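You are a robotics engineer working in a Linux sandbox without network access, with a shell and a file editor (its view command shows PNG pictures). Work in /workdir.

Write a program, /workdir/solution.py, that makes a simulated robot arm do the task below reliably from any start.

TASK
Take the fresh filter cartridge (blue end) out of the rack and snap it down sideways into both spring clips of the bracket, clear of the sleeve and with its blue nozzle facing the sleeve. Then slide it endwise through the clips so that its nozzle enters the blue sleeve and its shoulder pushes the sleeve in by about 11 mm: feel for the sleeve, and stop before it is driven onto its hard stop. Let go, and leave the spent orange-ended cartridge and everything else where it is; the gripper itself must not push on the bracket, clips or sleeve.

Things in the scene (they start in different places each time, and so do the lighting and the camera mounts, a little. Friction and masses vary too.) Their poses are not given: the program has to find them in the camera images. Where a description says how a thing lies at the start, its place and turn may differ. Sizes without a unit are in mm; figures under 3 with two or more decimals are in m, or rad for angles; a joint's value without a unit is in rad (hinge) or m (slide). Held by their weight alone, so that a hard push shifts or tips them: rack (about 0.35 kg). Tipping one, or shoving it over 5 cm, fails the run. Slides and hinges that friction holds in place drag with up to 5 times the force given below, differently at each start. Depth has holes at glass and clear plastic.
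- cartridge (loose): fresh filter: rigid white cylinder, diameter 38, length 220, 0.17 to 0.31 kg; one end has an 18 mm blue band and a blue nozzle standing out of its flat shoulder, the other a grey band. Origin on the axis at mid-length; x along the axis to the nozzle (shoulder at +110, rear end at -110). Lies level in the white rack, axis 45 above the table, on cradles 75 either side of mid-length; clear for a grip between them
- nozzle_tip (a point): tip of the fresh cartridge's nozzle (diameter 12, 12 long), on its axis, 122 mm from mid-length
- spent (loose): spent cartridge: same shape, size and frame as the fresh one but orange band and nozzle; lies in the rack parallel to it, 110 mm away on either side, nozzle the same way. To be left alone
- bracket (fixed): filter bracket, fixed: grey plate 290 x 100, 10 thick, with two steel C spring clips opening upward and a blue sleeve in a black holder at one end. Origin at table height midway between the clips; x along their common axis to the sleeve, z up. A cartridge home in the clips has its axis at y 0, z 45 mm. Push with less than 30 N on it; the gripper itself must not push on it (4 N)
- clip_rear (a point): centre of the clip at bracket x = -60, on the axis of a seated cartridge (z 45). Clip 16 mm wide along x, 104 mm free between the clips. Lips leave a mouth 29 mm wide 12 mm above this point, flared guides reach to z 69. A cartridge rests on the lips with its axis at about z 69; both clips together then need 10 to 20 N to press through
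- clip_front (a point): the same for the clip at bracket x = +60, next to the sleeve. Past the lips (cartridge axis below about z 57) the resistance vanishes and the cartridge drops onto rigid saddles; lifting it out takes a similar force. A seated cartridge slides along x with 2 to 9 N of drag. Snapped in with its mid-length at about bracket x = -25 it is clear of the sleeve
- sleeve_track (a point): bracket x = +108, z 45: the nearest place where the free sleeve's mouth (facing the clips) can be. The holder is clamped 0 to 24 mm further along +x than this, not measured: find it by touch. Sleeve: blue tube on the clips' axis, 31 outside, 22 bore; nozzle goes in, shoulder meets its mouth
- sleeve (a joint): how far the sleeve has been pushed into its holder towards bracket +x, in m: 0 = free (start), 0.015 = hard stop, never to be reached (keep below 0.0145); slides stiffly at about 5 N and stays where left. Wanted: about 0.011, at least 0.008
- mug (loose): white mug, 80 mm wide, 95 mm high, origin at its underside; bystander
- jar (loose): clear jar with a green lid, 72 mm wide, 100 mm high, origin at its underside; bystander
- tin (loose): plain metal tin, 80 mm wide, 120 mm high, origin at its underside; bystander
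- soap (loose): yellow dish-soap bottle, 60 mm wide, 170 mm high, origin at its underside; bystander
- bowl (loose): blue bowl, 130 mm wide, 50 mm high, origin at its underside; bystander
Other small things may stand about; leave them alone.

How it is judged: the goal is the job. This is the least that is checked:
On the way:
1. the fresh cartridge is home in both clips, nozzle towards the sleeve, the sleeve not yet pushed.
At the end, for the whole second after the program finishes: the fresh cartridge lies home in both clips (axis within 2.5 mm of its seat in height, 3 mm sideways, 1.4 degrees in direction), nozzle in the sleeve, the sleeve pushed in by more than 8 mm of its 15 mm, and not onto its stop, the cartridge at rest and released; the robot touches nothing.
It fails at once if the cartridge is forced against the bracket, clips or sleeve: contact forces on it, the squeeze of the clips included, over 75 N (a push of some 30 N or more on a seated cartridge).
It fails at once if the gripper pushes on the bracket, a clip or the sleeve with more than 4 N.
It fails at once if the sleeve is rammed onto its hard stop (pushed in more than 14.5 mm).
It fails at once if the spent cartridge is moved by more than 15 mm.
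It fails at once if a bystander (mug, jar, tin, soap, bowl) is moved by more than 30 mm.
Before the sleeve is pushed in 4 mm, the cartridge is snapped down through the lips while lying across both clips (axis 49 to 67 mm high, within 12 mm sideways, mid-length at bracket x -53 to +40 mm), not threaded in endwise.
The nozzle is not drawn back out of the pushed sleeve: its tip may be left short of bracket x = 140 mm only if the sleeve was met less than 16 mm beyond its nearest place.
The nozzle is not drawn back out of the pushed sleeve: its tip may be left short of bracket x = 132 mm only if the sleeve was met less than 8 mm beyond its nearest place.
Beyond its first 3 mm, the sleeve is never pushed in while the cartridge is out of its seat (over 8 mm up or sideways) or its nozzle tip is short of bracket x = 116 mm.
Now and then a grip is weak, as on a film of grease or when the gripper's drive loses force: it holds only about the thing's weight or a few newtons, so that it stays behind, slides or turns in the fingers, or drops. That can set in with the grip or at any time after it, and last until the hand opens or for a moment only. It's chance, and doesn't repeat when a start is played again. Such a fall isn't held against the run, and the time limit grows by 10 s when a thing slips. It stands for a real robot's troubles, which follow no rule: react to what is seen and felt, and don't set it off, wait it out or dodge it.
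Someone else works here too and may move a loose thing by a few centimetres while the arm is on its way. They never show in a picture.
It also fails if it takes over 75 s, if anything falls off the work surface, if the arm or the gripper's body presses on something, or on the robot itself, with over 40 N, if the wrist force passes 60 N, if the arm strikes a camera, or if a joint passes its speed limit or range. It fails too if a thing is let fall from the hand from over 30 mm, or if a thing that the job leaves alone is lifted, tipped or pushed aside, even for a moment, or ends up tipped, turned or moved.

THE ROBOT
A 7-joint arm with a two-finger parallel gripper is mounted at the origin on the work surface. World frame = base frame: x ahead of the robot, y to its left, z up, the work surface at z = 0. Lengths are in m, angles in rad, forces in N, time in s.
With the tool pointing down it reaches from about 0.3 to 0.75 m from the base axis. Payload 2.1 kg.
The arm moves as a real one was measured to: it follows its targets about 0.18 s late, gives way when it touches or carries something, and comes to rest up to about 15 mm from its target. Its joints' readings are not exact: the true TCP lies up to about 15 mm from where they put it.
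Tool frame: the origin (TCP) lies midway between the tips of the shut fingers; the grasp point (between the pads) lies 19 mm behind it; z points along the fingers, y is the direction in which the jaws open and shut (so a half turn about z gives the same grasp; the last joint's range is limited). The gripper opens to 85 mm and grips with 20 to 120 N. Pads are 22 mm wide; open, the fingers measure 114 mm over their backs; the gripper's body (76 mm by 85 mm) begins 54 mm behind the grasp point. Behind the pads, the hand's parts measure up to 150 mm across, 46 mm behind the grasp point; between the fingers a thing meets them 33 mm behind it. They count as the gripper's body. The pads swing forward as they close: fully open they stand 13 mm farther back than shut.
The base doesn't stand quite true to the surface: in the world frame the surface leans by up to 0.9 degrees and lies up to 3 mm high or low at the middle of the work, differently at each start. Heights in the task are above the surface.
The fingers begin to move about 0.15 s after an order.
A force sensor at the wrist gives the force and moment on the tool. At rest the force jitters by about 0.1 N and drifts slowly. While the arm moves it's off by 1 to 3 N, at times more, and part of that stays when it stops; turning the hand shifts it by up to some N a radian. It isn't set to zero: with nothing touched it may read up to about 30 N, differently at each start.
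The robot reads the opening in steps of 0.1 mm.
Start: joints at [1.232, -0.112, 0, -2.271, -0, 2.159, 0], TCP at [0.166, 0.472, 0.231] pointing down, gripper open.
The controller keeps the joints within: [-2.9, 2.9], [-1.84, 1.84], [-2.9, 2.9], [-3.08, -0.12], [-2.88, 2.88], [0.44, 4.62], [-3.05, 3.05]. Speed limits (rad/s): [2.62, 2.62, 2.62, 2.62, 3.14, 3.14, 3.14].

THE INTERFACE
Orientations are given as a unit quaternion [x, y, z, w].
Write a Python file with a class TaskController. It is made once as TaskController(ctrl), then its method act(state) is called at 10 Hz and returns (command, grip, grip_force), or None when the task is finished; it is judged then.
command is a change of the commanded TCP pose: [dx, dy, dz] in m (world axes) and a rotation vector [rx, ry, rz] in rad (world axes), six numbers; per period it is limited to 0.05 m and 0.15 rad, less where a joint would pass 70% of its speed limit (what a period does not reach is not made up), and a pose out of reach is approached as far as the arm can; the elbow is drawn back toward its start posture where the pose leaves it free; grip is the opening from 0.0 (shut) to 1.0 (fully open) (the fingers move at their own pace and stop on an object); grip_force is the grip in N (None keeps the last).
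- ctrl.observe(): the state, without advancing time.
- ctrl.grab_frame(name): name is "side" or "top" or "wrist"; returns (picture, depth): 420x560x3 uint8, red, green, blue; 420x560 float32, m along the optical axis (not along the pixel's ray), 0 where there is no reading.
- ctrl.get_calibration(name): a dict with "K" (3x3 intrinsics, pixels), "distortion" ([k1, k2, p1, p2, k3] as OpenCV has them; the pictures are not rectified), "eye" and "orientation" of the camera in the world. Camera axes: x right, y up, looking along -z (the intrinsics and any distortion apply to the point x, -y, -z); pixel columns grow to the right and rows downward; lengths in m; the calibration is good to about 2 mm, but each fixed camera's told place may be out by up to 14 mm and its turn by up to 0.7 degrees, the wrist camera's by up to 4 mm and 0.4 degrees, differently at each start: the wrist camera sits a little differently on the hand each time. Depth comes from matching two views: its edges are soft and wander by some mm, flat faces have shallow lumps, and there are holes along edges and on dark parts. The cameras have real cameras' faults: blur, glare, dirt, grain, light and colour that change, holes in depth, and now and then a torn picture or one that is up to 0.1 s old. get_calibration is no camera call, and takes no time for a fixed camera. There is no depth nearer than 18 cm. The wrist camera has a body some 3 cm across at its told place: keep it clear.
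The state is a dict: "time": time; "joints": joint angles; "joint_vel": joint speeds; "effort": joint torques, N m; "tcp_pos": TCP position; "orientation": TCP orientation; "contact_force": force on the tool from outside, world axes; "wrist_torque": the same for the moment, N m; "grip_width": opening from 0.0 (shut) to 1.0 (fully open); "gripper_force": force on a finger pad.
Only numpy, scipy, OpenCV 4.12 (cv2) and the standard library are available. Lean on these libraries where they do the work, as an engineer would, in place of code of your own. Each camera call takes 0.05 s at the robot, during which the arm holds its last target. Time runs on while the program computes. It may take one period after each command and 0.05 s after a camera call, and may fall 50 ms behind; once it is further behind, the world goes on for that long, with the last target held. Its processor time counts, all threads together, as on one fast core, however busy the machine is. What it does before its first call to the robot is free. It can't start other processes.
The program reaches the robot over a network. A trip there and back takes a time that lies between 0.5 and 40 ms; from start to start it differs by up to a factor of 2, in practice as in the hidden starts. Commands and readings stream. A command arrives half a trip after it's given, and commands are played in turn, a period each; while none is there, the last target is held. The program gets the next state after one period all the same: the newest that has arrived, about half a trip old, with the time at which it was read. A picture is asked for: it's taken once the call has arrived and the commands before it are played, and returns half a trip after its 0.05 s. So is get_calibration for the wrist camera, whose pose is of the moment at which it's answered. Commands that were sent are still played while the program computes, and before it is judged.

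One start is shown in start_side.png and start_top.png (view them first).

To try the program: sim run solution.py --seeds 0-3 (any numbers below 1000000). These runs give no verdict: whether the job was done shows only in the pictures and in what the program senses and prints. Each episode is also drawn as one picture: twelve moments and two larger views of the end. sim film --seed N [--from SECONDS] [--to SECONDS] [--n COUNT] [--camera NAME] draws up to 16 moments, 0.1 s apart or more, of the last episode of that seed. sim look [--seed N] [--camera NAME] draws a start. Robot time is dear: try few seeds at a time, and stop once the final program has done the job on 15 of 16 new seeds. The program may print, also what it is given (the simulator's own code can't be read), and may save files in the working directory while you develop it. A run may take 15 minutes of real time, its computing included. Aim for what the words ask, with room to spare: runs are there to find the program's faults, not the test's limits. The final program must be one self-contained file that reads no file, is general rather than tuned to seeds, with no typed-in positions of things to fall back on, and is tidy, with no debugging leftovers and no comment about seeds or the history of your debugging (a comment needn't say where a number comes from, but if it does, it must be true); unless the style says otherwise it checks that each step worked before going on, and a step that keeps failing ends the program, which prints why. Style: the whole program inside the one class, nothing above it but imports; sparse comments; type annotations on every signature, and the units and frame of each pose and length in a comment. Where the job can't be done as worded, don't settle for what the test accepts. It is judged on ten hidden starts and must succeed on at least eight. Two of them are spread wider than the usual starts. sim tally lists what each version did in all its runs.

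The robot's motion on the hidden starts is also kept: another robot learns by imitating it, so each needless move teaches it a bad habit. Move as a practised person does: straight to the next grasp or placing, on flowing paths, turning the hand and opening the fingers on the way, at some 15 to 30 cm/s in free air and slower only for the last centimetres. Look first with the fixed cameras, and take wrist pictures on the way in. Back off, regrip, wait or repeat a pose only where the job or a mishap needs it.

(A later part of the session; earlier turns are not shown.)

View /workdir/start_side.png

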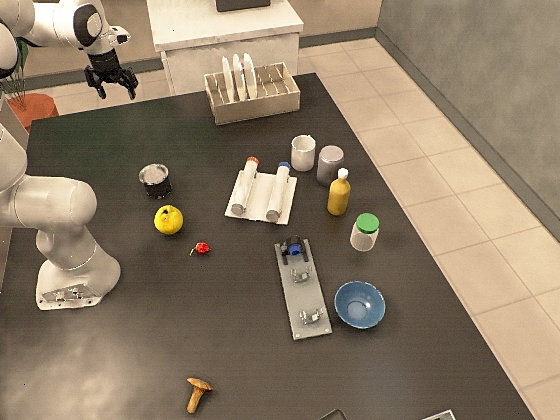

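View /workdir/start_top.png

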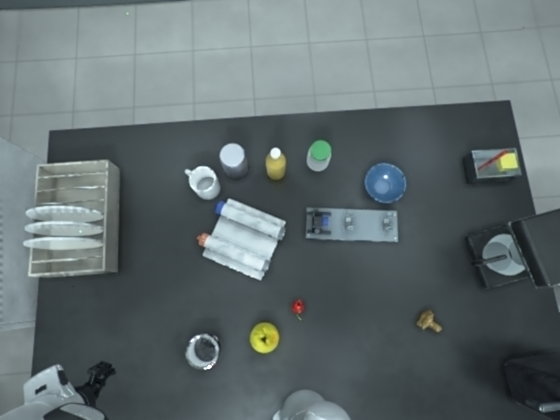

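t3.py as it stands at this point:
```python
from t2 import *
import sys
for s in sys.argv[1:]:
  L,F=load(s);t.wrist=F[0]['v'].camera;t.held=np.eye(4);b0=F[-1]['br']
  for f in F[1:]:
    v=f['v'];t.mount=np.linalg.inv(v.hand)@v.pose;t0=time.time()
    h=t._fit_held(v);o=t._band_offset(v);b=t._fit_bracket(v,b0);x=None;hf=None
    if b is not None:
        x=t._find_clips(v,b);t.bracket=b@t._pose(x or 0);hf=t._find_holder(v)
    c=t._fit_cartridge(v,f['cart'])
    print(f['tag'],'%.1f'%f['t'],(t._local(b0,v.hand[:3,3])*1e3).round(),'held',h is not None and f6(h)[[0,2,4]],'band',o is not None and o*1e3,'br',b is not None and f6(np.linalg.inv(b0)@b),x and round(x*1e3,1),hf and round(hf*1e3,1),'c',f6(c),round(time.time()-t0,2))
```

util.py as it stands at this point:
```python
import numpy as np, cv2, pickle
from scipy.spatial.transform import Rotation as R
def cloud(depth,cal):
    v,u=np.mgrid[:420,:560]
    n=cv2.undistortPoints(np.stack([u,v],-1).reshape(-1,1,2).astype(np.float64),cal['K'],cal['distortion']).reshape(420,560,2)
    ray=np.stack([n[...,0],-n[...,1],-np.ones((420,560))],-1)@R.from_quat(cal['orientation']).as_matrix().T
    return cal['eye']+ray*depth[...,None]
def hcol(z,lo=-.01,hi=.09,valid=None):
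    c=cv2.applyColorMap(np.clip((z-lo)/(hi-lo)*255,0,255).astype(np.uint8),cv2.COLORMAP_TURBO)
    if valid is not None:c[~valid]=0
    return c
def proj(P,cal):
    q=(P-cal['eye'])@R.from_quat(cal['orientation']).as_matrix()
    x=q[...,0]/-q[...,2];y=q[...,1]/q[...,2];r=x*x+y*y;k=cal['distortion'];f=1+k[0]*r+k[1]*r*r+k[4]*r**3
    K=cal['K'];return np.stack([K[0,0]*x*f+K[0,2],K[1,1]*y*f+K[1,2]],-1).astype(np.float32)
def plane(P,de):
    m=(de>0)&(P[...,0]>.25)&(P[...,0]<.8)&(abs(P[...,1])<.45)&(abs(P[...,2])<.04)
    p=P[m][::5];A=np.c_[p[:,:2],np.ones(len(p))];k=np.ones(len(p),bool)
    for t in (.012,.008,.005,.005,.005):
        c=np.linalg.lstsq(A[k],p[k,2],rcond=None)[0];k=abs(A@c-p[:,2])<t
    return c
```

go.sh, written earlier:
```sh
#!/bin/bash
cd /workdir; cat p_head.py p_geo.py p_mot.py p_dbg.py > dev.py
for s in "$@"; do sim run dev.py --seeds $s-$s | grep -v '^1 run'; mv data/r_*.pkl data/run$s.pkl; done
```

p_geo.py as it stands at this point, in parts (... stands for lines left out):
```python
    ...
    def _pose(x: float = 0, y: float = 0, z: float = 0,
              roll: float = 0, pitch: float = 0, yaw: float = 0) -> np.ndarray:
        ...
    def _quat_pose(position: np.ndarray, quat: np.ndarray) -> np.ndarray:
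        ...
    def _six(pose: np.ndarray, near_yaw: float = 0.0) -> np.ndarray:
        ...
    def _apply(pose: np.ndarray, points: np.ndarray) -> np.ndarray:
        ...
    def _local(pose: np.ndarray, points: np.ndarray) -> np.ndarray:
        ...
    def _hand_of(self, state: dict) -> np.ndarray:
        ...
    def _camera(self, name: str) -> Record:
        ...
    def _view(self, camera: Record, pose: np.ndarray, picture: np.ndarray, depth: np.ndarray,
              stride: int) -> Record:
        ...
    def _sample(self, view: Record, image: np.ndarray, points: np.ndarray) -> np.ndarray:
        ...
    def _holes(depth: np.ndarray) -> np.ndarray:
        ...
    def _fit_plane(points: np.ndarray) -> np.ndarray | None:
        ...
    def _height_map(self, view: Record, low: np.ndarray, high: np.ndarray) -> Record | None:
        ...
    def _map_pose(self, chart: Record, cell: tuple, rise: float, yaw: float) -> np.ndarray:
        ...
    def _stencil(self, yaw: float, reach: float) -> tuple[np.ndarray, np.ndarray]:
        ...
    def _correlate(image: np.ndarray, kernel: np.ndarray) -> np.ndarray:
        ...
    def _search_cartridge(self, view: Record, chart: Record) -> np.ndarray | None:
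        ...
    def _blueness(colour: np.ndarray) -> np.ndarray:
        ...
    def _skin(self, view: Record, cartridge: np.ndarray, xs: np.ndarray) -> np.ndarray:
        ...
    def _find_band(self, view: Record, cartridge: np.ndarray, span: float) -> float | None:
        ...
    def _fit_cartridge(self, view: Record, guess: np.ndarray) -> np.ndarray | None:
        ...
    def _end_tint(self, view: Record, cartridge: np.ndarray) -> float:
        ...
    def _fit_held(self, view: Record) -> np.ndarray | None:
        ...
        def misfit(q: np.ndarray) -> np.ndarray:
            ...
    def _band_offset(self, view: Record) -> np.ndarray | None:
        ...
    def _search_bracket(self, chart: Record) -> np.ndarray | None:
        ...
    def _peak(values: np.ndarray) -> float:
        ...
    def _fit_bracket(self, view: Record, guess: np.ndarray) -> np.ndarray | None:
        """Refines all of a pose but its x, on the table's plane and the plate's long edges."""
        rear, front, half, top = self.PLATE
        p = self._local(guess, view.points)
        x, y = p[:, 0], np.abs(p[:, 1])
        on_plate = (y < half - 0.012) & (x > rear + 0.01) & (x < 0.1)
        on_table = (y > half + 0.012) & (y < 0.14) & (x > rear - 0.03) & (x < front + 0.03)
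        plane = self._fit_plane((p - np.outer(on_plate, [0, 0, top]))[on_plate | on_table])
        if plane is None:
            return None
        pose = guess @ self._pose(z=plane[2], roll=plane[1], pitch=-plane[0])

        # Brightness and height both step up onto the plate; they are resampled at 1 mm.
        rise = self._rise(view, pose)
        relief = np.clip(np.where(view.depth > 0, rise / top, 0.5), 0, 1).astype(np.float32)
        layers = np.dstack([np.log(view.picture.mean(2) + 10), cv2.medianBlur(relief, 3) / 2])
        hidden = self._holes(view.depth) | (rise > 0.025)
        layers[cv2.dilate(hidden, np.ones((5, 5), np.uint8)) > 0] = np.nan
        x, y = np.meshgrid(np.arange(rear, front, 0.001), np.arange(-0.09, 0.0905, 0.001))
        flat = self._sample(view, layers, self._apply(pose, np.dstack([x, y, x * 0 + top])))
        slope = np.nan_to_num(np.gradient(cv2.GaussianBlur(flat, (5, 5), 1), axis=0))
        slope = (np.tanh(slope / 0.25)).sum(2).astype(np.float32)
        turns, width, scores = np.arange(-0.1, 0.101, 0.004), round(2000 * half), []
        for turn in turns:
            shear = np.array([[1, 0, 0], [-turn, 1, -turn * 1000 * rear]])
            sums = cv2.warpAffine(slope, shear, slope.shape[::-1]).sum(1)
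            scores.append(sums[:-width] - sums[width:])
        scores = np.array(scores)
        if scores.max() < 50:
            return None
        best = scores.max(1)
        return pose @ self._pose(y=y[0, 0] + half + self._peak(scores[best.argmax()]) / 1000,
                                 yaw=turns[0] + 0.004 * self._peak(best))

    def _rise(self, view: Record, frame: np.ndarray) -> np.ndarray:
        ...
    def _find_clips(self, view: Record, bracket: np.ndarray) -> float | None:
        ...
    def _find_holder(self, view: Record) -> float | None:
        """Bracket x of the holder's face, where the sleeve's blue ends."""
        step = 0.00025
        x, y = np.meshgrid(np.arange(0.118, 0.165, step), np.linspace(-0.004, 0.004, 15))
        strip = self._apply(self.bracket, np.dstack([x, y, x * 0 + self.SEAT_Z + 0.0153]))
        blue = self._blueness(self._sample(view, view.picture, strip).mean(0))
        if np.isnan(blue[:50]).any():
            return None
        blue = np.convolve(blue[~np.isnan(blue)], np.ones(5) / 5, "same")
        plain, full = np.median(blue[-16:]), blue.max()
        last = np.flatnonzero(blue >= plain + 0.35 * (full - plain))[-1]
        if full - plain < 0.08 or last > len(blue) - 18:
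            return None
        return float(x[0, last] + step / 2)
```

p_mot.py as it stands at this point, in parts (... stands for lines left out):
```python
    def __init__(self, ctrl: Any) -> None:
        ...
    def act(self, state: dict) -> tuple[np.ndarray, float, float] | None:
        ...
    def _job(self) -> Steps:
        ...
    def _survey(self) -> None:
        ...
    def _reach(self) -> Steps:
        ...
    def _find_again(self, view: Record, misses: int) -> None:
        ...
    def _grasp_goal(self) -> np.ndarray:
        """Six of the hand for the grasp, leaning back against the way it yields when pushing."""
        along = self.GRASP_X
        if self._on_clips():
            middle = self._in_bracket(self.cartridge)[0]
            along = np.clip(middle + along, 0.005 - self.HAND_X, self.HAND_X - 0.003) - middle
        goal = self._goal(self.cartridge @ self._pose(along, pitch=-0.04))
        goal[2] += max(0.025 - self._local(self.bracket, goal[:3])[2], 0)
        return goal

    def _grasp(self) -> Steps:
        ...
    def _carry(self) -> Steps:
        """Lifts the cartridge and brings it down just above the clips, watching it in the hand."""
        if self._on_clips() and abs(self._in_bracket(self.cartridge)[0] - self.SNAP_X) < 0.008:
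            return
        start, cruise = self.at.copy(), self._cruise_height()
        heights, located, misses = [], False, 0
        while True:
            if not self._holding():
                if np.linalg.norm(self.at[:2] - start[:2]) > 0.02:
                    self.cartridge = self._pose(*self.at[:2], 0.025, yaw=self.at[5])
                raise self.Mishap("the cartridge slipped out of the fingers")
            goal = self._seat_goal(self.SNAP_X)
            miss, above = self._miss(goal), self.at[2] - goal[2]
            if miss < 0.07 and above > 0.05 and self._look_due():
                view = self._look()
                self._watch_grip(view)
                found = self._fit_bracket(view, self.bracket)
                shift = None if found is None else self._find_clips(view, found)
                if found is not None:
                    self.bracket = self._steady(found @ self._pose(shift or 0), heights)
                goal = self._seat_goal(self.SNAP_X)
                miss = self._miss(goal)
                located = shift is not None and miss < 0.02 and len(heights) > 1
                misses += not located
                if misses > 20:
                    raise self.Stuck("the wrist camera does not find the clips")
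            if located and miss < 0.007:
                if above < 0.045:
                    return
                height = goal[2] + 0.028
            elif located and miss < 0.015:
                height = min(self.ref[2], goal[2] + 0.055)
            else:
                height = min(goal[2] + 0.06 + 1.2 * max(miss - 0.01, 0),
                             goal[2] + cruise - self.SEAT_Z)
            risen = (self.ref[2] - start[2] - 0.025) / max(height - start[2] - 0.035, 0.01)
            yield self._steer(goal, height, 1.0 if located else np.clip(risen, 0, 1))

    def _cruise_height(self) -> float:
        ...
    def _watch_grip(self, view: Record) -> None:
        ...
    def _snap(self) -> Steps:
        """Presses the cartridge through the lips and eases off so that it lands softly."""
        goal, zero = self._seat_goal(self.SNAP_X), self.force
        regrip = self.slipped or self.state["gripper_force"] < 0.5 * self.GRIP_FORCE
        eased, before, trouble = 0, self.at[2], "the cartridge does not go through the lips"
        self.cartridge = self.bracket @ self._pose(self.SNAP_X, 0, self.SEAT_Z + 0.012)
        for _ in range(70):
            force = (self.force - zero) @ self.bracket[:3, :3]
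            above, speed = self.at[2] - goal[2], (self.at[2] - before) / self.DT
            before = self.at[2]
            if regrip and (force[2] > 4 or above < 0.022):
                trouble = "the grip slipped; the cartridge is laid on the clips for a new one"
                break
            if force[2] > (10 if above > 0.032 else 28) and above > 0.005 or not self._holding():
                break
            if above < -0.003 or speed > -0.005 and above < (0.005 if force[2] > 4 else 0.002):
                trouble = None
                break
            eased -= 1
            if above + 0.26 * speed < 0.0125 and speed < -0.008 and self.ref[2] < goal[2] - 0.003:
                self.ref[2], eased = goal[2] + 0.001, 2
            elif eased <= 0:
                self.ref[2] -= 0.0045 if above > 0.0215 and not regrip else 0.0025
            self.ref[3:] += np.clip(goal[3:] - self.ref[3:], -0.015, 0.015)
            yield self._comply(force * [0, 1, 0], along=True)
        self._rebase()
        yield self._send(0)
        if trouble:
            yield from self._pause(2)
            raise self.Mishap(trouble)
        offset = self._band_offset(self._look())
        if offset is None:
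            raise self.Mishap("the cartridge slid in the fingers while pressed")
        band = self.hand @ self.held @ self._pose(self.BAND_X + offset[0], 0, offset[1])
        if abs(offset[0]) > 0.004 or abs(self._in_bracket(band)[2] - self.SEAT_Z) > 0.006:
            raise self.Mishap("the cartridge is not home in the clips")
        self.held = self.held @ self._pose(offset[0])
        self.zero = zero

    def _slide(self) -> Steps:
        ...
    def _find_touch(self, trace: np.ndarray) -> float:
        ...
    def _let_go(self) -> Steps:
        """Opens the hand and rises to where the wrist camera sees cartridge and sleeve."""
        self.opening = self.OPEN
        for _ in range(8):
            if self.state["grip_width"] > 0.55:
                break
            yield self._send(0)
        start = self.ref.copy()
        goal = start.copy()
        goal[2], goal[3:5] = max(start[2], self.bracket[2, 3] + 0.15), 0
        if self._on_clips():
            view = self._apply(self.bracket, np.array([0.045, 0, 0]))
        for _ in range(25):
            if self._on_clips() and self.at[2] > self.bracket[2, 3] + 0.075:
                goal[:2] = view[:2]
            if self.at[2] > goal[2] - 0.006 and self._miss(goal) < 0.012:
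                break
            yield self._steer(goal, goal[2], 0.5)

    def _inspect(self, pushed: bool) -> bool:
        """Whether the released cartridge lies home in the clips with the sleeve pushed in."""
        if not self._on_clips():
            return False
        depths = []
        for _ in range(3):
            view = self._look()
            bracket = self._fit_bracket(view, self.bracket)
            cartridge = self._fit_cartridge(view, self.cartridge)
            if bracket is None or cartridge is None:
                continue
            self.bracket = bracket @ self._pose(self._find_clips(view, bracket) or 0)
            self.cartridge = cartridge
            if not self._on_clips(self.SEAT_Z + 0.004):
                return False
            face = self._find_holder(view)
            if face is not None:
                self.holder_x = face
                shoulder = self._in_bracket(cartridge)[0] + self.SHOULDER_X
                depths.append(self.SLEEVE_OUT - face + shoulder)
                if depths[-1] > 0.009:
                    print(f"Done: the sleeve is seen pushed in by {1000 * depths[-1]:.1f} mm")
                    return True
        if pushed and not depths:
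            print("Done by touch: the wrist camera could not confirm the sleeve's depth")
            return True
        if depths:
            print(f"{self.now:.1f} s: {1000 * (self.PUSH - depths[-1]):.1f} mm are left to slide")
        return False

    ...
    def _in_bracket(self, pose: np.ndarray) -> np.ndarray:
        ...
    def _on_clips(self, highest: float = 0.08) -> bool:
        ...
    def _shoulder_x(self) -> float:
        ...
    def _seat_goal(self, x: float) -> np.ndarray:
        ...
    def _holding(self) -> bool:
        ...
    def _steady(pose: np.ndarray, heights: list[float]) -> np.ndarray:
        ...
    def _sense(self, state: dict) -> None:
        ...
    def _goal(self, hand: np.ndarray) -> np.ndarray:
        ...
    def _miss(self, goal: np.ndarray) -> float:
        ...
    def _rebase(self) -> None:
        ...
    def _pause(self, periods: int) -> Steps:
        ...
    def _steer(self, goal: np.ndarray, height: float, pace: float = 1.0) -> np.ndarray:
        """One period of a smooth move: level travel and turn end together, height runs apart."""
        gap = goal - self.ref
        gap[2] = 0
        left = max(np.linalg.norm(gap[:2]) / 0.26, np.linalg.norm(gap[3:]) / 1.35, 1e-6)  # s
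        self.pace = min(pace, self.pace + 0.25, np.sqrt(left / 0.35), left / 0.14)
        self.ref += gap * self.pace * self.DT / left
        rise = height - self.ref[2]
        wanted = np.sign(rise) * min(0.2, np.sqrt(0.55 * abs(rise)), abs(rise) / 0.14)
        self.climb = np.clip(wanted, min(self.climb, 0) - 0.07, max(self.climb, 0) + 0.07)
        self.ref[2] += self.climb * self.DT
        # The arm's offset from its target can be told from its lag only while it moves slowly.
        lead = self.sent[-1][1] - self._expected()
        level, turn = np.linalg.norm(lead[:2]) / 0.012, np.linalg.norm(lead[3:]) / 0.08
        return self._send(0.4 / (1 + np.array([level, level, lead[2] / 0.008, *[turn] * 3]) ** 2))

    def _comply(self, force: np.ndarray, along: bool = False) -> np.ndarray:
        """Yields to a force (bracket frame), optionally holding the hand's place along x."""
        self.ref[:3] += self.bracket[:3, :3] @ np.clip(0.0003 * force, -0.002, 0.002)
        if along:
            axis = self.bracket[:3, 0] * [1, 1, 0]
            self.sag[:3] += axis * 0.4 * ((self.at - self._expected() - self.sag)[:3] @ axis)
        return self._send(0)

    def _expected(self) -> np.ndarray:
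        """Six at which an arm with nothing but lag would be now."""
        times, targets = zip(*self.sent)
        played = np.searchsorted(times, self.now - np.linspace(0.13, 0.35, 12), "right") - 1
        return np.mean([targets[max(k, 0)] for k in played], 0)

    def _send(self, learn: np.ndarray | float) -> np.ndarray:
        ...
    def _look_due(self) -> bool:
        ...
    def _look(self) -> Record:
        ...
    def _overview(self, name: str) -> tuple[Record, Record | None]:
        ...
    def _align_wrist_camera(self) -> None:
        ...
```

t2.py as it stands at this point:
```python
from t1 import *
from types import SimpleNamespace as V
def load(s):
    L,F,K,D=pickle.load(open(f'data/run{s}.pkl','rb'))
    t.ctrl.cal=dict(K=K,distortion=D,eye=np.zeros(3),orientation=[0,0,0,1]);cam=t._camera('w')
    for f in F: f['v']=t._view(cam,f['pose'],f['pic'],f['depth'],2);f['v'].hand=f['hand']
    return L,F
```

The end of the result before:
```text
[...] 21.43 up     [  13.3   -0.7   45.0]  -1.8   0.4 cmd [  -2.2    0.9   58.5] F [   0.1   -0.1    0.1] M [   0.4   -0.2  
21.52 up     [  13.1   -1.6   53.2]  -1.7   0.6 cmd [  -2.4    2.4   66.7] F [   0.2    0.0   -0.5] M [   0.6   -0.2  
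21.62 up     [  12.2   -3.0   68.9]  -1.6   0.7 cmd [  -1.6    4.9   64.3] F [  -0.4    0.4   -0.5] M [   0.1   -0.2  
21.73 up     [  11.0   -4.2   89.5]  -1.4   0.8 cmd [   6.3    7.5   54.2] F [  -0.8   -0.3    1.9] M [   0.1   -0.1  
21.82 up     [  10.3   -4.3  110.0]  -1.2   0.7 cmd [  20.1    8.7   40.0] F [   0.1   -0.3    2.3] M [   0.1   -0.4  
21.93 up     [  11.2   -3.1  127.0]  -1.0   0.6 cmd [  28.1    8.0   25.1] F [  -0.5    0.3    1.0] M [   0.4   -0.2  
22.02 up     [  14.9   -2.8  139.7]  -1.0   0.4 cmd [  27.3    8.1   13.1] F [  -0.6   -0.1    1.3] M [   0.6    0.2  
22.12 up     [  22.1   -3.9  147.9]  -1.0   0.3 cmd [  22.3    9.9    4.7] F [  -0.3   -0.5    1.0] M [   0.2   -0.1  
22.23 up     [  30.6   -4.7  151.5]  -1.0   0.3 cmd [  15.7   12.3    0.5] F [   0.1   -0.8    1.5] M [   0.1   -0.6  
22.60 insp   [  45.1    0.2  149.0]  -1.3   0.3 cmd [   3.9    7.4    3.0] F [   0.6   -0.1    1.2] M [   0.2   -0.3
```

```bash
cd /workdir; export OMP_NUM_THREADS=1; python3 t3.py 1 | grep -v approach
cat > fr.py <<'E'
from t2 import *
import sys
L,F=load(sys.argv[1]);tags=sys.argv[2].split(',');T=[];b=F[-1]['br']
for f in [f for f in F if f['tag'] in tags][:int(sys.argv[3]) if len(sys.argv)>3 else 8]:
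    a=f['pic'][...,::-1].copy();cv2.putText(a,'%s %.1f'%(f['tag'],f['t']),(5,20),0,.7,(0,0,255),2)
    T.append(cv2.resize(np.hstack([a,hcol(t._rise(f['v'],b),valid=f['depth']>0)]),None,fx=.7,fy=.7,interpolation=cv2.INTER_AREA))
while len(T)%2:T.append(T[0]*0)
cv2.imwrite('m.png',np.vstack([np.hstack(T[i:i+2]) for i in range(0,len(T),2)]))
E
python3 fr.py 1 carry,press
```

View /workdir/m.png

```text
close 4.9 [510. -73.  50.] held False band [0.8 3.4] br False None None c None 0.01
carry 7.4 [ 55.   7. 125.] held [-0.1  7.   1.9] band [0.8 2.2] br [-0.  -1.1 -0.2 -0.  -0.  -0. ] None None c None 0.06
carry 7.8 [  6.   7. 122.] held [-0.1  6.9  2. ] band [0.8 1.6] br [-0.  -0.  -0.5  0.   0.1  0. ] None None c None 0.06
carry 8.2 [ -0.   4. 112.] held [0.1 6.  1.3] band [0.9 2.2] br [ 0.   0.9 -1.   0.1  0.   0. ] None None c None 0.06
carry 8.6 [-2.  2. 99.] held [0.1 6.4 1. ] band [0.8 1.6] br [ 0.   0.7 -0.5  0.   0.1 -0. ] -0.6 None c None 0.06
carry 9.0 [-14.  -2. 106.] held [-0.   6.7  1.6] band [0.8 1. ] br [0.  0.4 0.1 0.  0.1 0. ] -2.4 None c None 0.06
carry 9.4 [-29.   1. 110.] held [0.2 5.1 0.8] band [0.9 1.6] br [ 0.   1.5 -2.   0.2  0.1  0. ] -1.3 None c None 0.06
press 12.3 [-24.   1.  40.] held False band [ 1.  -9.1] br False None None c None 0.06
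insp 14.1 [ 42.   1. 149.] held False band [ -40.2 -105.5] br [ 0.  -0.1  0.1 -0.   0.   0. ] 0.2 134.6 c [ 499.5 -196.4   51.2    0.7    1.   108.6] 0.07
insp 14.2 [ 44.   3. 149.] held False band [ -41.2 -107.8] br [ 0.  -0.1  0.1 -0.   0.   0. ] 0.7 134.4 c [ 499.5 -196.    51.3    0.7    0.9  108.6] 0.06
insp 14.2 [ 45.   4. 150.] held False band [ -41.3 -107.9] br [-0.  -0.2  0.1  0.   0.  -0. ] 0.7 133.6 c [ 499.4 -195.9   51.1    0.7    0.9  108.5] 0.06
close 16.7 [-27.   1.  43.] held False band [  3.4 -12.7] br False None None c None 0.06
slide 20.7 [16. -1. 43.] held False band [3.3 1. ] br False None None c None 0.06
insp 22.4 [ 41.  -4. 151.] held False band [ -17.8 -102.9] br [-0.   0.2 -0.2  0.  -0.   0. ] 0.4 None c [ 485.7 -155.7   50.2    0.5    0.9  108.7] 0.07
insp 22.5 [ 44.  -2. 150.] held False band [ -19. -103.] br [-0.  0. -0. -0.  0.  0.] 0.0 None c [ 485.9 -155.6   50.4    0.5    1.   108.5] 0.07
insp 22.6 [ 45.  -1. 149.] held False band [ -19.7 -101. ] br [ 0.  -0.2  0.1 -0.   0.  -0. ] 0.1 133.9 c [ 486.  -155.5   50.5    0.5    1.   108.5] 0.07
```

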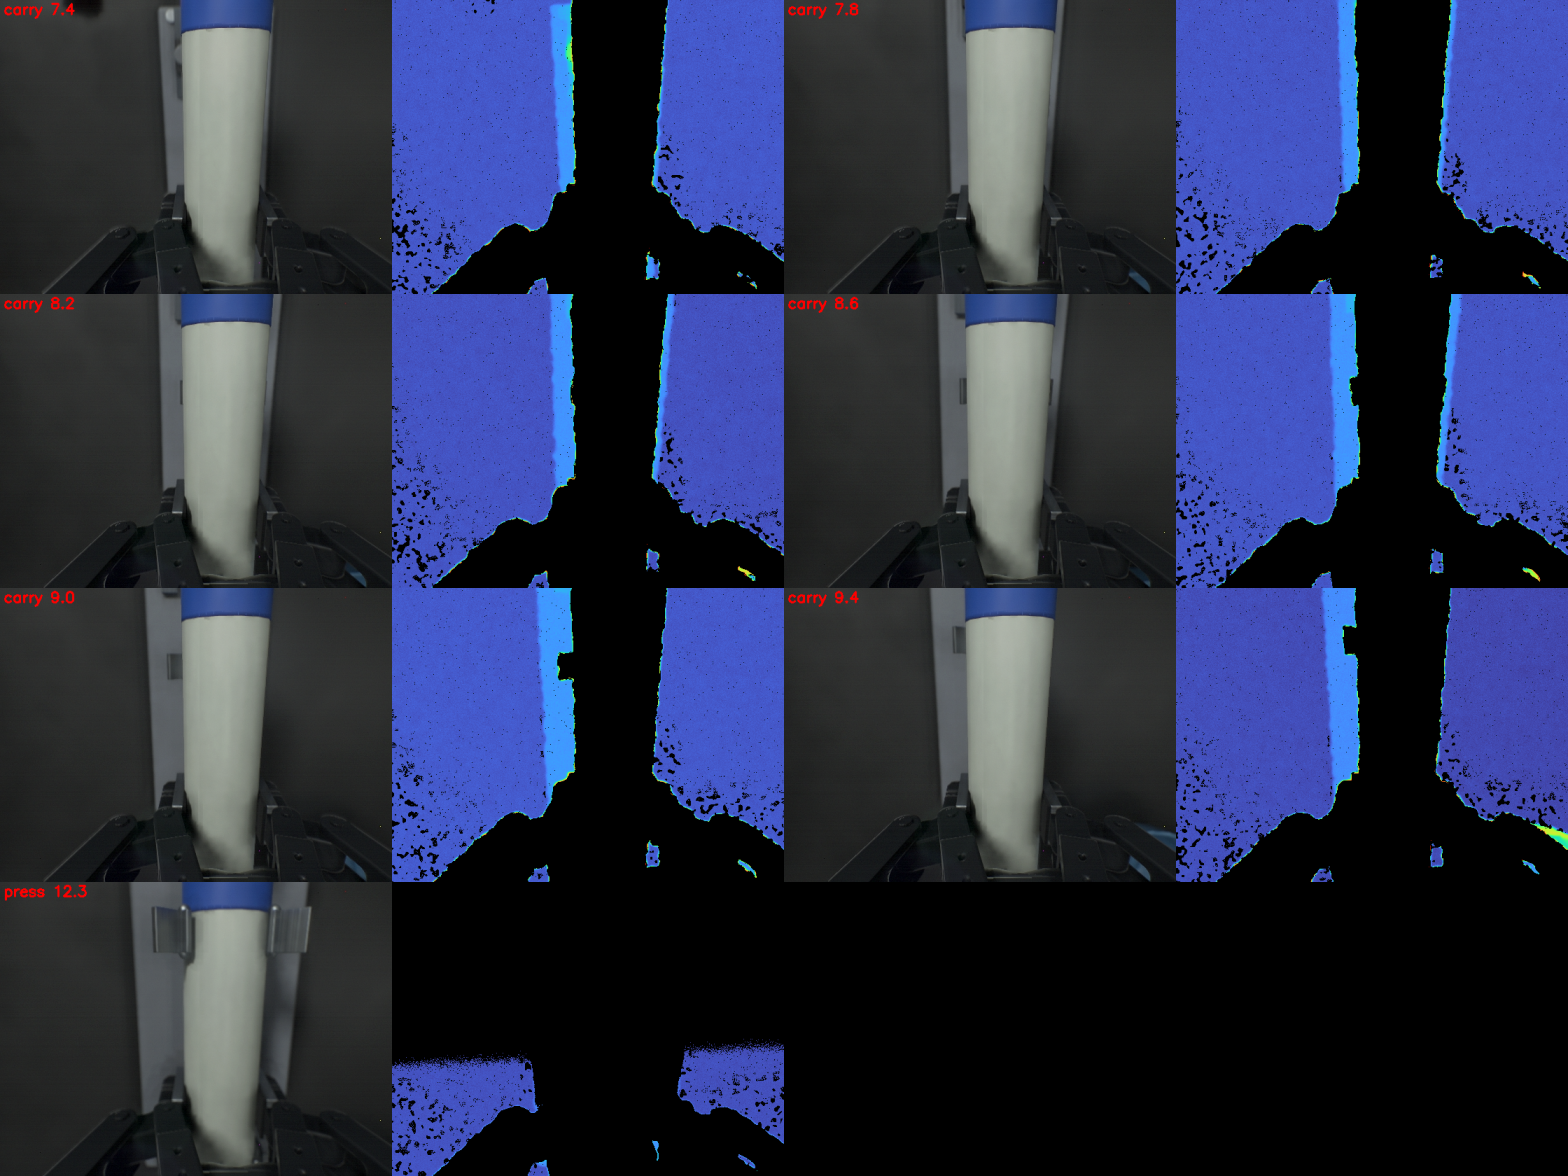

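```bash
cd /workdir; python3 - <<'E'
s=open('p_geo.py').read()
a=s.index("        x, y = np.meshgrid(np.arange(rear, front, 0.001)");b=s.index("    def _rise")
s=s[:a]+'''        x, y = np.meshgrid(np.arange(rear - 0.05, front + 0.0505, 0.001),
                           np.arange(-0.09, 0.0905, 0.001))

        def slope(frame: np.ndarray, axis: int) -> np.ndarray:
            flat = self._sample(view, layers, self._apply(frame, np.dstack([x, y, x * 0 + top])))
            steps = np.nan_to_num(np.gradient(cv2.GaussianBlur(flat, (5, 5), 1), axis=axis))
            return np.tanh(steps / 0.25).astype(np.float32)

        sides = slope(pose, 0).sum(2)[:, 50:-50]
        turns, width, scores = np.arange(-0.1, 0.101, 0.004), round(2000 * half), []
        for turn in turns:
            shear = np.array([[1, 0, 0], [-turn, 1, -turn * 1000 * rear]])
            sums = cv2.warpAffine(sides, shear, sides.shape[::-1]).sum(1)
            scores.append(sums[:-width] - sums[width:])
        scores = np.array(scores)
        if scores.max() < 50:
            return None
        best = scores.max(1)
        pose = pose @ self._pose(y=y[0, 0] + half + self._peak(scores[best.argmax()]) / 1000,
                                 yaw=turns[0] + 0.004 * self._peak(best))

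        # An end counts where both steps show beside the rails.
        sums = slope(pose, 1)[np.abs(np.abs(y[:, 0]) - 0.043) < 0.0055].sum(0)
        length = round(1000 * (front - rear))
        ends = np.maximum(sums[:-length] - sums[length:], 0).prod(1)
        return pose @ self._pose(self._peak(ends) / 1000 - 0.05 if ends.max() > 3 else 0)

'''+s[b:]
s=s.replace("Refines all of a pose but its x, on the table's plane and the plate's long edges.","Refines a pose on the table's plane and the plate's outline, as far as that is seen.")
open('p_geo.py','w').write(s)
s=open('p_mot.py').read()
s=s.replace("abs(self._in_bracket(band)[2] - self.SEAT_Z) > 0.006","self._in_bracket(band)[2] > self.SEAT_Z + 0.007")
s=s.replace("self._comply(force * [0, 1, 0], along=True)","self._comply(force * [1, 1, 0])")
a=s.index("    def _comply");b=s.index("    def _expected")
s=s[:a]+'''    def _comply(self, force: np.ndarray) -> np.ndarray:
        """Yields to a force given in the bracket frame."""
        self.ref[:3] += self.bracket[:3, :3] @ np.clip(0.0003 * force, -0.002, 0.002)
        return self._send(0)

'''+s[b:]
a=s.index("        start = self.ref.copy()");b=s.index("    def _inspect")
s=s[:a]+'''        goal = self.ref.copy()
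        goal[2], goal[3:5] = max(goal[2], self.bracket[2, 3] + 0.18), (0, -0.04)
        for _ in range(25):
            if self.at[2] > goal[2] - 0.004:
                break
            yield self._steer(goal, goal[2], float(self.at[2] > goal[2] - 0.1))

'''+s[b:]
s=s.replace("self._pose(along, pitch=-0.04)","self._pose(along, 0, 0.002, pitch=-0.04)").replace("if miss < 0.07 and above > 0.05","if miss < 0.14 and above > 0.05")
s=s.replace("np.sqrt(0.55 * abs(rise)), abs(rise) / 0.14","np.sqrt(0.45 * abs(rise)), abs(rise) / 0.16")
open('p_mot.py','w').write(s)
E
export OMP_NUM_THREADS=1; python3 t3.py 0 1 | grep -v approach | sed 's/held.*br/br/' | cut -c1-110; python3 -c "
from t2 import *
L,F=load(1)
for f in F[-3:]:
  v=f['v'];x,y=np.meshgrid(np.arange(.118,.165,.001),np.linspace(-.004,.004,15));c=t._sample(v,v.picture,t._apply(f['br'],np.dstack([x,y,x*0+.0603]))).mean(0);print((t._blueness(c)*100).round())
print(c.T.round())
cv2.imwrite('m.png',cv2.resize(v.picture[:150,200:400,::-1]*2,None,fx=4,fy=4))"; sim tally
```

View /workdir/m.png

```text
close 7.5 [-330. -165.   43.] br False None None c None 0.01
carry 8.2 [-318. -164.  105.] br False None None c None 0.01
carry 8.7 [-258. -135.  152.] br False None None c None 0.01
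carry 9.0 [-190.  -88.  142.] br False None None c None 0.06
carry 9.4 [-126.  -52.  144.] br [-6.8  1.7 -0.8 -0.   0.3  0. ] -0.4 None c None 0.07
carry 9.8 [-65. -12. 147.] br [-5.  -0.3  0.3 -0.   0.1  0. ] 0.9 None c None 0.08
carry 10.2 [-27.   1. 143.] br [-0.  -1.  -0.9  0.1  0.1 -0. ] -6.3 None c None 0.08
carry 10.6 [-23.  -3. 109.] br [ 0.  -1.  -1.5 -0.   0.1 -0. ] -6.2 None c None 0.08
carry 11.0 [-21.  -4.  75.] br [ 0.  -0.3  0.6 -0.   0.1 -0. ] None None c None 0.08
carry 11.4 [-19.  -4.  75.] br [ 0.  -0.6  1.  -0.1  0.  -0. ] None None c None 0.09
carry 11.9 [-17.  -8. 105.] br [ 0.  -0.6  1.1 -0.   0.1  0. ] -6.3 None c None 0.08
carry 12.3 [-24.  -2. 122.] br [-0.  -0.  -0.   0.   0.1 -0. ] -6.6 None c None 0.08
carry 12.7 [-30.   3. 112.] br [-0.  -0.7  0.8 -0.  -0.   0. ] -6.0 None c None 0.08
carry 13.1 [-28.   2. 112.] br [ 0.  -0.5  0.6 -0.   0.  -0.1] -6.2 None c None 0.07
carry 13.4 [-27.   1. 113.] br [ 0.  -0.5  0.6 -0.   0.  -0. ] -5.8 None c None 0.08
carry 13.9 [-25.   0. 110.] br [-0.  -0.4 -0.2  0.   0.1 -0. ] -6.1 None c None 0.08
carry 14.3 [-24.   0.  80.] br [-0.  0. -0. -0.  0. -0.] -6.4 None c None 0.05
ease 17.3 [-16.   0.  45.] br False None None c None 0.05
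stop 25.4 [20. -1. 45.] br False None None c None 0.05
up 28.2 [ 37.   1. 179.] br [-5.8 -2.2  1.1 -0.1  0.1 -0.2] 0.7 137.6 c None 0.07
close 4.9 [510. -73.  50.] br False None None c None 0.01
carry 7.4 [ 55.   7. 125.] br [-3.2 -1.1 -0.2 -0.  -0.  -0. ] None None c None 0.07
carry 7.8 [  6.   7. 122.] br [-0.  -0.  -0.5  0.   0.1  0. ] None None c None 0.06
carry 8.2 [ -0.   4. 112.] br [ 0.   0.9 -1.   0.1  0.   0. ] None None c None 0.05
carry 8.6 [-2.  2. 99.] br [ 0.   0.7 -0.5  0.   0.1 -0. ] -0.6 None c None 0.05
carry 9.0 [-14.  -2. 106.] br [0.  0.4 0.1 0.  0.1 0. ] -2.4 None c None 0.05
carry 9.4 [-29.   1. 110.] br [ 0.   1.5 -2.   0.2  0.1  0. ] -1.3 None c None 0.05
press 12.3 [-24.   1.  40.] br False None None c None 0.04
insp 14.1 [ 42.   1. 149.] br [ 0.7 -0.1  0.1 -0.   0.   0. ] -0.5 134.6 c [ 499.5 -196.4   51.2    0.7    1. 
insp 14.2 [ 44.   3. 149.] br [ 0.5 -0.1  0.1 -0.   0.   0. ] 0.2 134.1 c [ 499.5 -196.    51.3    0.7    0.9 
insp 14.2 [ 45.   4. 150.] br [ 1.  -0.2  0.1  0.   0.  -0. ] -0.2 133.6 c [ 499.4 -195.9   51.1    0.7    0.9
close 16.7 [-27.   1.  43.] br False None None c None 0.04
slide 20.7 [16. -1. 43.] br False None None c None 0.06
insp 22.4 [ 41.  -4. 151.] br [-0.1  0.2 -0.2  0.  -0.   0. ] 0.5 None c [ 485.7 -155.7   50.2    0.5    0.9  
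insp 22.5 [ 44.  -2. 150.] br [ 0.4  0.  -0.  -0.   0.   0. ] -0.4 None c [ 485.9 -155.6   50.4    0.5    1.  
insp 22.6 [ 45.  -1. 149.] br [ 1.4 -0.2  0.1 -0.   0.  -0. ] -1.3 133.9 c [ 486.  -155.5   50.5    0.5    1. 
[43. 43. 44. 43. 43. 39. 25. 15. 36. 46. 45. 45. 46. 45. 20.  3.  0.  0.  1.  1.  0.  0.  0. -0.  0.  0. -0. -0. -0.  0.  0. -0.  0.  1. -0.  0.  1.  0.  0.  0. 10. 31. 40. 42. 42. nan nan nan]
[43. 43. 43. 43. 44. 44. 44. 41. 32. 16. 20. 41. 44. 44. 42. 47. 33.  8.  2.  1.  0.  1.  0.  0.  0.  0.  0.  0.  1.  0. -0.  0.  0.  1.  0.  0.  0.  0.  0.  0.  0. -0.  2. 22. 38. 41. 41. 41.]
[44. 43. 44. 44. 44. 44. 44. 41. 37. 22. 17. 43. 50. 51. 51. 48. 45. 13.  1. -0.  0.  0. -0. -0.  0.  0. -0. -0.  1.  0.  0. -0.  0.  0.  0.  0.  1. -0. -0.  0.  0.  0.  1. 15. 36. 41. 42. 42.]
[[ 60.  61.  60.  60.  60.  60.  60.  65.  74.  94.  75.  29.  18.  13.  11.  13.  14.  40.  54.  56.  55.  55.  56.  56.  56.  55.  56.  55.  56.  56.  57.  56.  57.  57.  57.  57.  57.  57.  57.
   57.  57.  57.  57.  54.  53.  53.  52.  56.]
 [ 89.  89.  89.  90.  90.  89.  88.  93. 100. 113.  85.  42.  31.  24.  21.  23.  23.  45.  56.  57.  56.  57.  56.  57.  57.  57.  57.  57.  58.  57.  58.  58.  59.  59.  57.  59.  59.  59.  59.
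   58.  58.  59.  59.  58.  70.  76.  75.  80.]
 [161. 162. 162. 162. 161. 161. 160. 163. 165. 152. 109.  79.  63.  50.  45.  46.  46.  54.  55.  55.  55.  55.  56.  55.  56.  56.  55.  55.  57.  56.  57.  56.  57.  58.  57.  58.  58.  57.  57.
   57.  58.  58.  57.  75. 120. 134. 134. 142.]]
version 1, dump.py: 1 runs, on seeds 0; peak wrist force 0 N, highest fall 0 mm, largest shift of a thing to be left alone 0 mm
version 2, dump.py: 15 runs, on seeds 1-15; peak wrist force 0 N, highest fall 0 mm, largest shift of a thing to be left alone 0 mm
version 3, ex.py: 1 runs, on seeds 0; peak wrist force 2 N, highest fall 0 mm, largest shift of a thing to be left alone 0 mm
version 4, dev.py: 1 runs, on seeds 0; peak wrist force 33 N, highest fall 0 mm, largest shift of a thing to be left alone 1 mm
version 5, dev.py: 1 runs, on seeds 1; peak wrist force 14 N, highest fall 0 mm, largest shift of a thing to be left alone 1 mm
The program as it stands hasn't run.
[ WARN:0@0.494] global loadsave.cpp:1063 imwrite_ Unsupported depth image for selected encoder is fallbacked to CV_8U.
```

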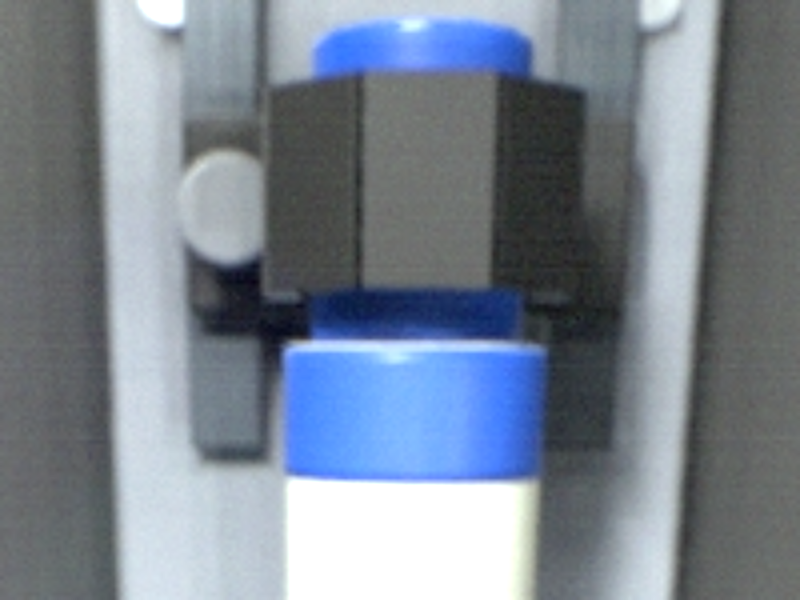

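```bash
cd /workdir; python3 - <<'E'
s=open('p_geo.py').read()
a=s.index("        step = 0.00025\n        x, y = np.meshgrid(np.arange(0.118")
s=s[:a]+'''        step = 0.00025
        x, y = np.meshgrid(np.arange(0.118, 0.162, step), np.linspace(-0.004, 0.004, 15))
        strip = self._apply(self.bracket, np.dstack([x, y, x * 0 + self.SEAT_Z + 0.0153]))
        blue = self._blueness(self._sample(view, view.picture, strip).mean(0))
        windows = np.lib.stride_tricks.sliding_window_view(blue, 40)
        drop = np.nan_to_num(windows[:, :6].mean(1) - windows[:, 14:].max(1))
        if drop.max() < 0.06:
            return None
        # The first end of the blue is the face; a pushed sleeve shows again behind the holder.
        first = np.argmax(drop > 0.5 * drop.max())
        start = first + drop[first:first + 12].argmax()
        fall = np.maximum(-np.diff(blue[start:start + 20]), 1e-6) ** 2
        return float(np.average(x[0, start + 1:start + 20] - step / 2, weights=fall))

'''
open('p_geo.py','w').write(s)
E
cat > summ.py <<'E'
from util import *
import sys,itertools
for s in sys.argv[1:]:
    L,F,K,D=pickle.load(open(f'data/run{s}.pkl','rb'));o=[]
    for tag,g in itertools.groupby(L,lambda l:l['tag']):
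        g=list(g);B=g[-1]['cart'] if tag in('approach','close') else g[-1]['br'];Rm=B[:3,:3]
        P=np.array([(l['at'][:3]-B[:3,3])@Rm*1e3 for l in g]);f=np.array([(l['st']['contact_force']-g[0]['st']['contact_force'])@Rm for l in g])
        d='%s@%.1f'%(tag,g[0]['st']['time'])
        if tag=='close':d+=' y%.1f z%.1f F%.0f'%(P[-1,1],P[-1,2],abs(f).max())
        if tag=='press':d+=' y0 %.1f x%.0f..%.0f z%.1f Fz%.0f'%(P[0,1],P[:,0].min(),P[:,0].max(),P[-1,2],f[:,2].max())
        if tag=='slide':d+=' x%.1f drag%.1f F%.1f'%(P[-1,0],-np.median(f[8:14,0]) if len(f)>9 else 0,-f[:,0].min())
        if tag=='up':d+=' xmax%.1f F%.0f'%(P[P[:,2]<90,0].max() if (P[:,2]<90).any() else 0,abs(f).max())
        o.append(d)
    print(s,'j7max %.2f'%max(l['st']['joints'][6] for l in L),' | '.join(o))
E
export OMP_NUM_THREADS=1; python3 t3.py 0 1 | grep -E 'insp|up' | sed 's/held.*br/br/' | cut -c1-90; ./go.sh 2 3 4 5; python3 summ.py 2 3 4 5
```

```text
up 28.2 [ 37.   1. 179.] br [-5.8 -2.2  1.1 -0.1  0.1 -0.2] 0.7 137.3 c None 0.08
insp 14.1 [ 42.   1. 149.] br [ 0.7 -0.1  0.1 -0.   0.   0. ] -0.5 134.4 c [ 499.5 -196.4 
insp 14.2 [ 44.   3. 149.] br [ 0.5 -0.1  0.1 -0.   0.   0. ] 0.2 134.0 c [ 499.5 -196.   
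insp 14.2 [ 45.   4. 150.] br [ 1.  -0.2  0.1  0.   0.  -0. ] -0.2 133.5 c [ 499.4 -195.9 
insp 22.4 [ 41.  -4. 151.] br [-0.1  0.2 -0.2  0.  -0.   0. ] 0.5 134.4 c [ 485.7 -155.7  
insp 22.5 [ 44.  -2. 150.] br [ 0.4  0.  -0.  -0.   0.   0. ] -0.4 134.6 c [ 485.9 -155.6 
insp 22.6 [ 45.  -1. 149.] br [ 1.4 -0.2  0.1 -0.   0.  -0. ] -1.3 134.4 c [ 486.  -155.5 
seed 2: ran (19.18 s, 0.47 s of it while the program computed)
  peaks (forces smoothed over 0.04 s; joint_speed as a share of its limit): {'wrist_N': 18.22, 'joint_speed': 0.22}
  printed:
    Done: the sleeve is seen pushed in by 18.0 mm
seed 2 drawn, picture: /workdir/pics/film_20_2.png
seed 3: ran (23.28 s, 0.86 s of it while the program computed)
  peaks (forces smoothed over 0.04 s; joint_speed as a share of its limit): {'wrist_N': 13.85, 'joint_speed': 0.28}
  printed:
    9.9 s: the grip slipped; the cartridge is laid on the clips for a new one
    Done: the sleeve is seen pushed in by 10.8 mm
seed 3 drawn, picture: /workdir/pics/film_21_3.png
seed 4: ran (25.12 s, 0.57 s of it while the program computed)
  peaks (forces smoothed over 0.04 s; joint_speed as a share of its limit): {'wrist_N': 16.29, 'joint_speed': 0.26}
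  printed:
    13.3 s: the cartridge is not home in the clips
    Done: the sleeve is seen pushed in by 10.5 mm
seed 4 drawn, picture: /workdir/pics/film_22_4.png
seed 5: ran (28.08 s, 1.21 s of it while the program computed)
  peaks (forces smoothed over 0.04 s; joint_speed as a share of its limit): {'wrist_N': 15.17, 'joint_speed': 0.33}
  printed:
    10.6 s: the grip slipped; the cartridge is laid on the clips for a new one
    16.2 s: the cartridge is not home in the clips
    Done: the sleeve is seen pushed in by 9.6 mm
seed 5 drawn, picture: /workdir/pics/film_23_5.png
2 j7max 2.22 approach@0.6 | close@5.4 y-0.5 z-0.2 F2 | carry@5.9 | press@9.4 y0 -1.3 x-25..-19 z44.5 Fz17 | slide@11.7 x27.2 drag2.7 F14.8 | up@16.1 xmax28.7 F3 | insp@17.8
3 j7max 1.89 approach@0.7 | close@4.8 y-0.3 z0.6 F6 | carry@5.4 | press@9.5 y0 -3.7 x-27..-25 z71.4 Fz6 | up@9.9 xmax-23.4 F3 | approach@11.4 | close@13.2 y0.0 z-0.8 F2 | press@13.8 y0 -1.1 x-32..-29 z44.0 Fz12 | slide@15.7 x26.8 drag4.1 F14.0 | up@20.3 xmax26.8 F4 | insp@21.9
4 j7max 2.07 approach@0.7 | close@5.4 y-1.1 z-0.6 F4 | carry@6.0 | press@9.8 y0 -4.2 x-25..-20 z44.3 Fz18 | up@13.3 xmax-22.3 F3 | approach@15.1 | close@16.9 y1.1 z0.9 F11 | slide@17.5 x31.9 drag4.6 F13.8 | up@22.0 xmax32.5 F4 | insp@23.7
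5 j7max 2.20 approach@0.8 | close@4.8 y0.1 z0.2 F1 | carry@5.4 | press@10.2 y0 -4.6 x-26..-25 z73.1 Fz6 | up@10.6 xmax-23.1 F5 | approach@12.1 | close@13.8 y0.2 z-0.6 F0 | press@14.4 y0 -0.1 x-31..-28 z44.6 Fz11 | up@16.2 xmax-27.0 F6 | approach@18.2 | close@20.0 y0.3 z0.1 F1 | slide@20.6 x23.0 drag3.7 F16.0 | up@25.0 xmax23.0 F5 | insp@26.7
```

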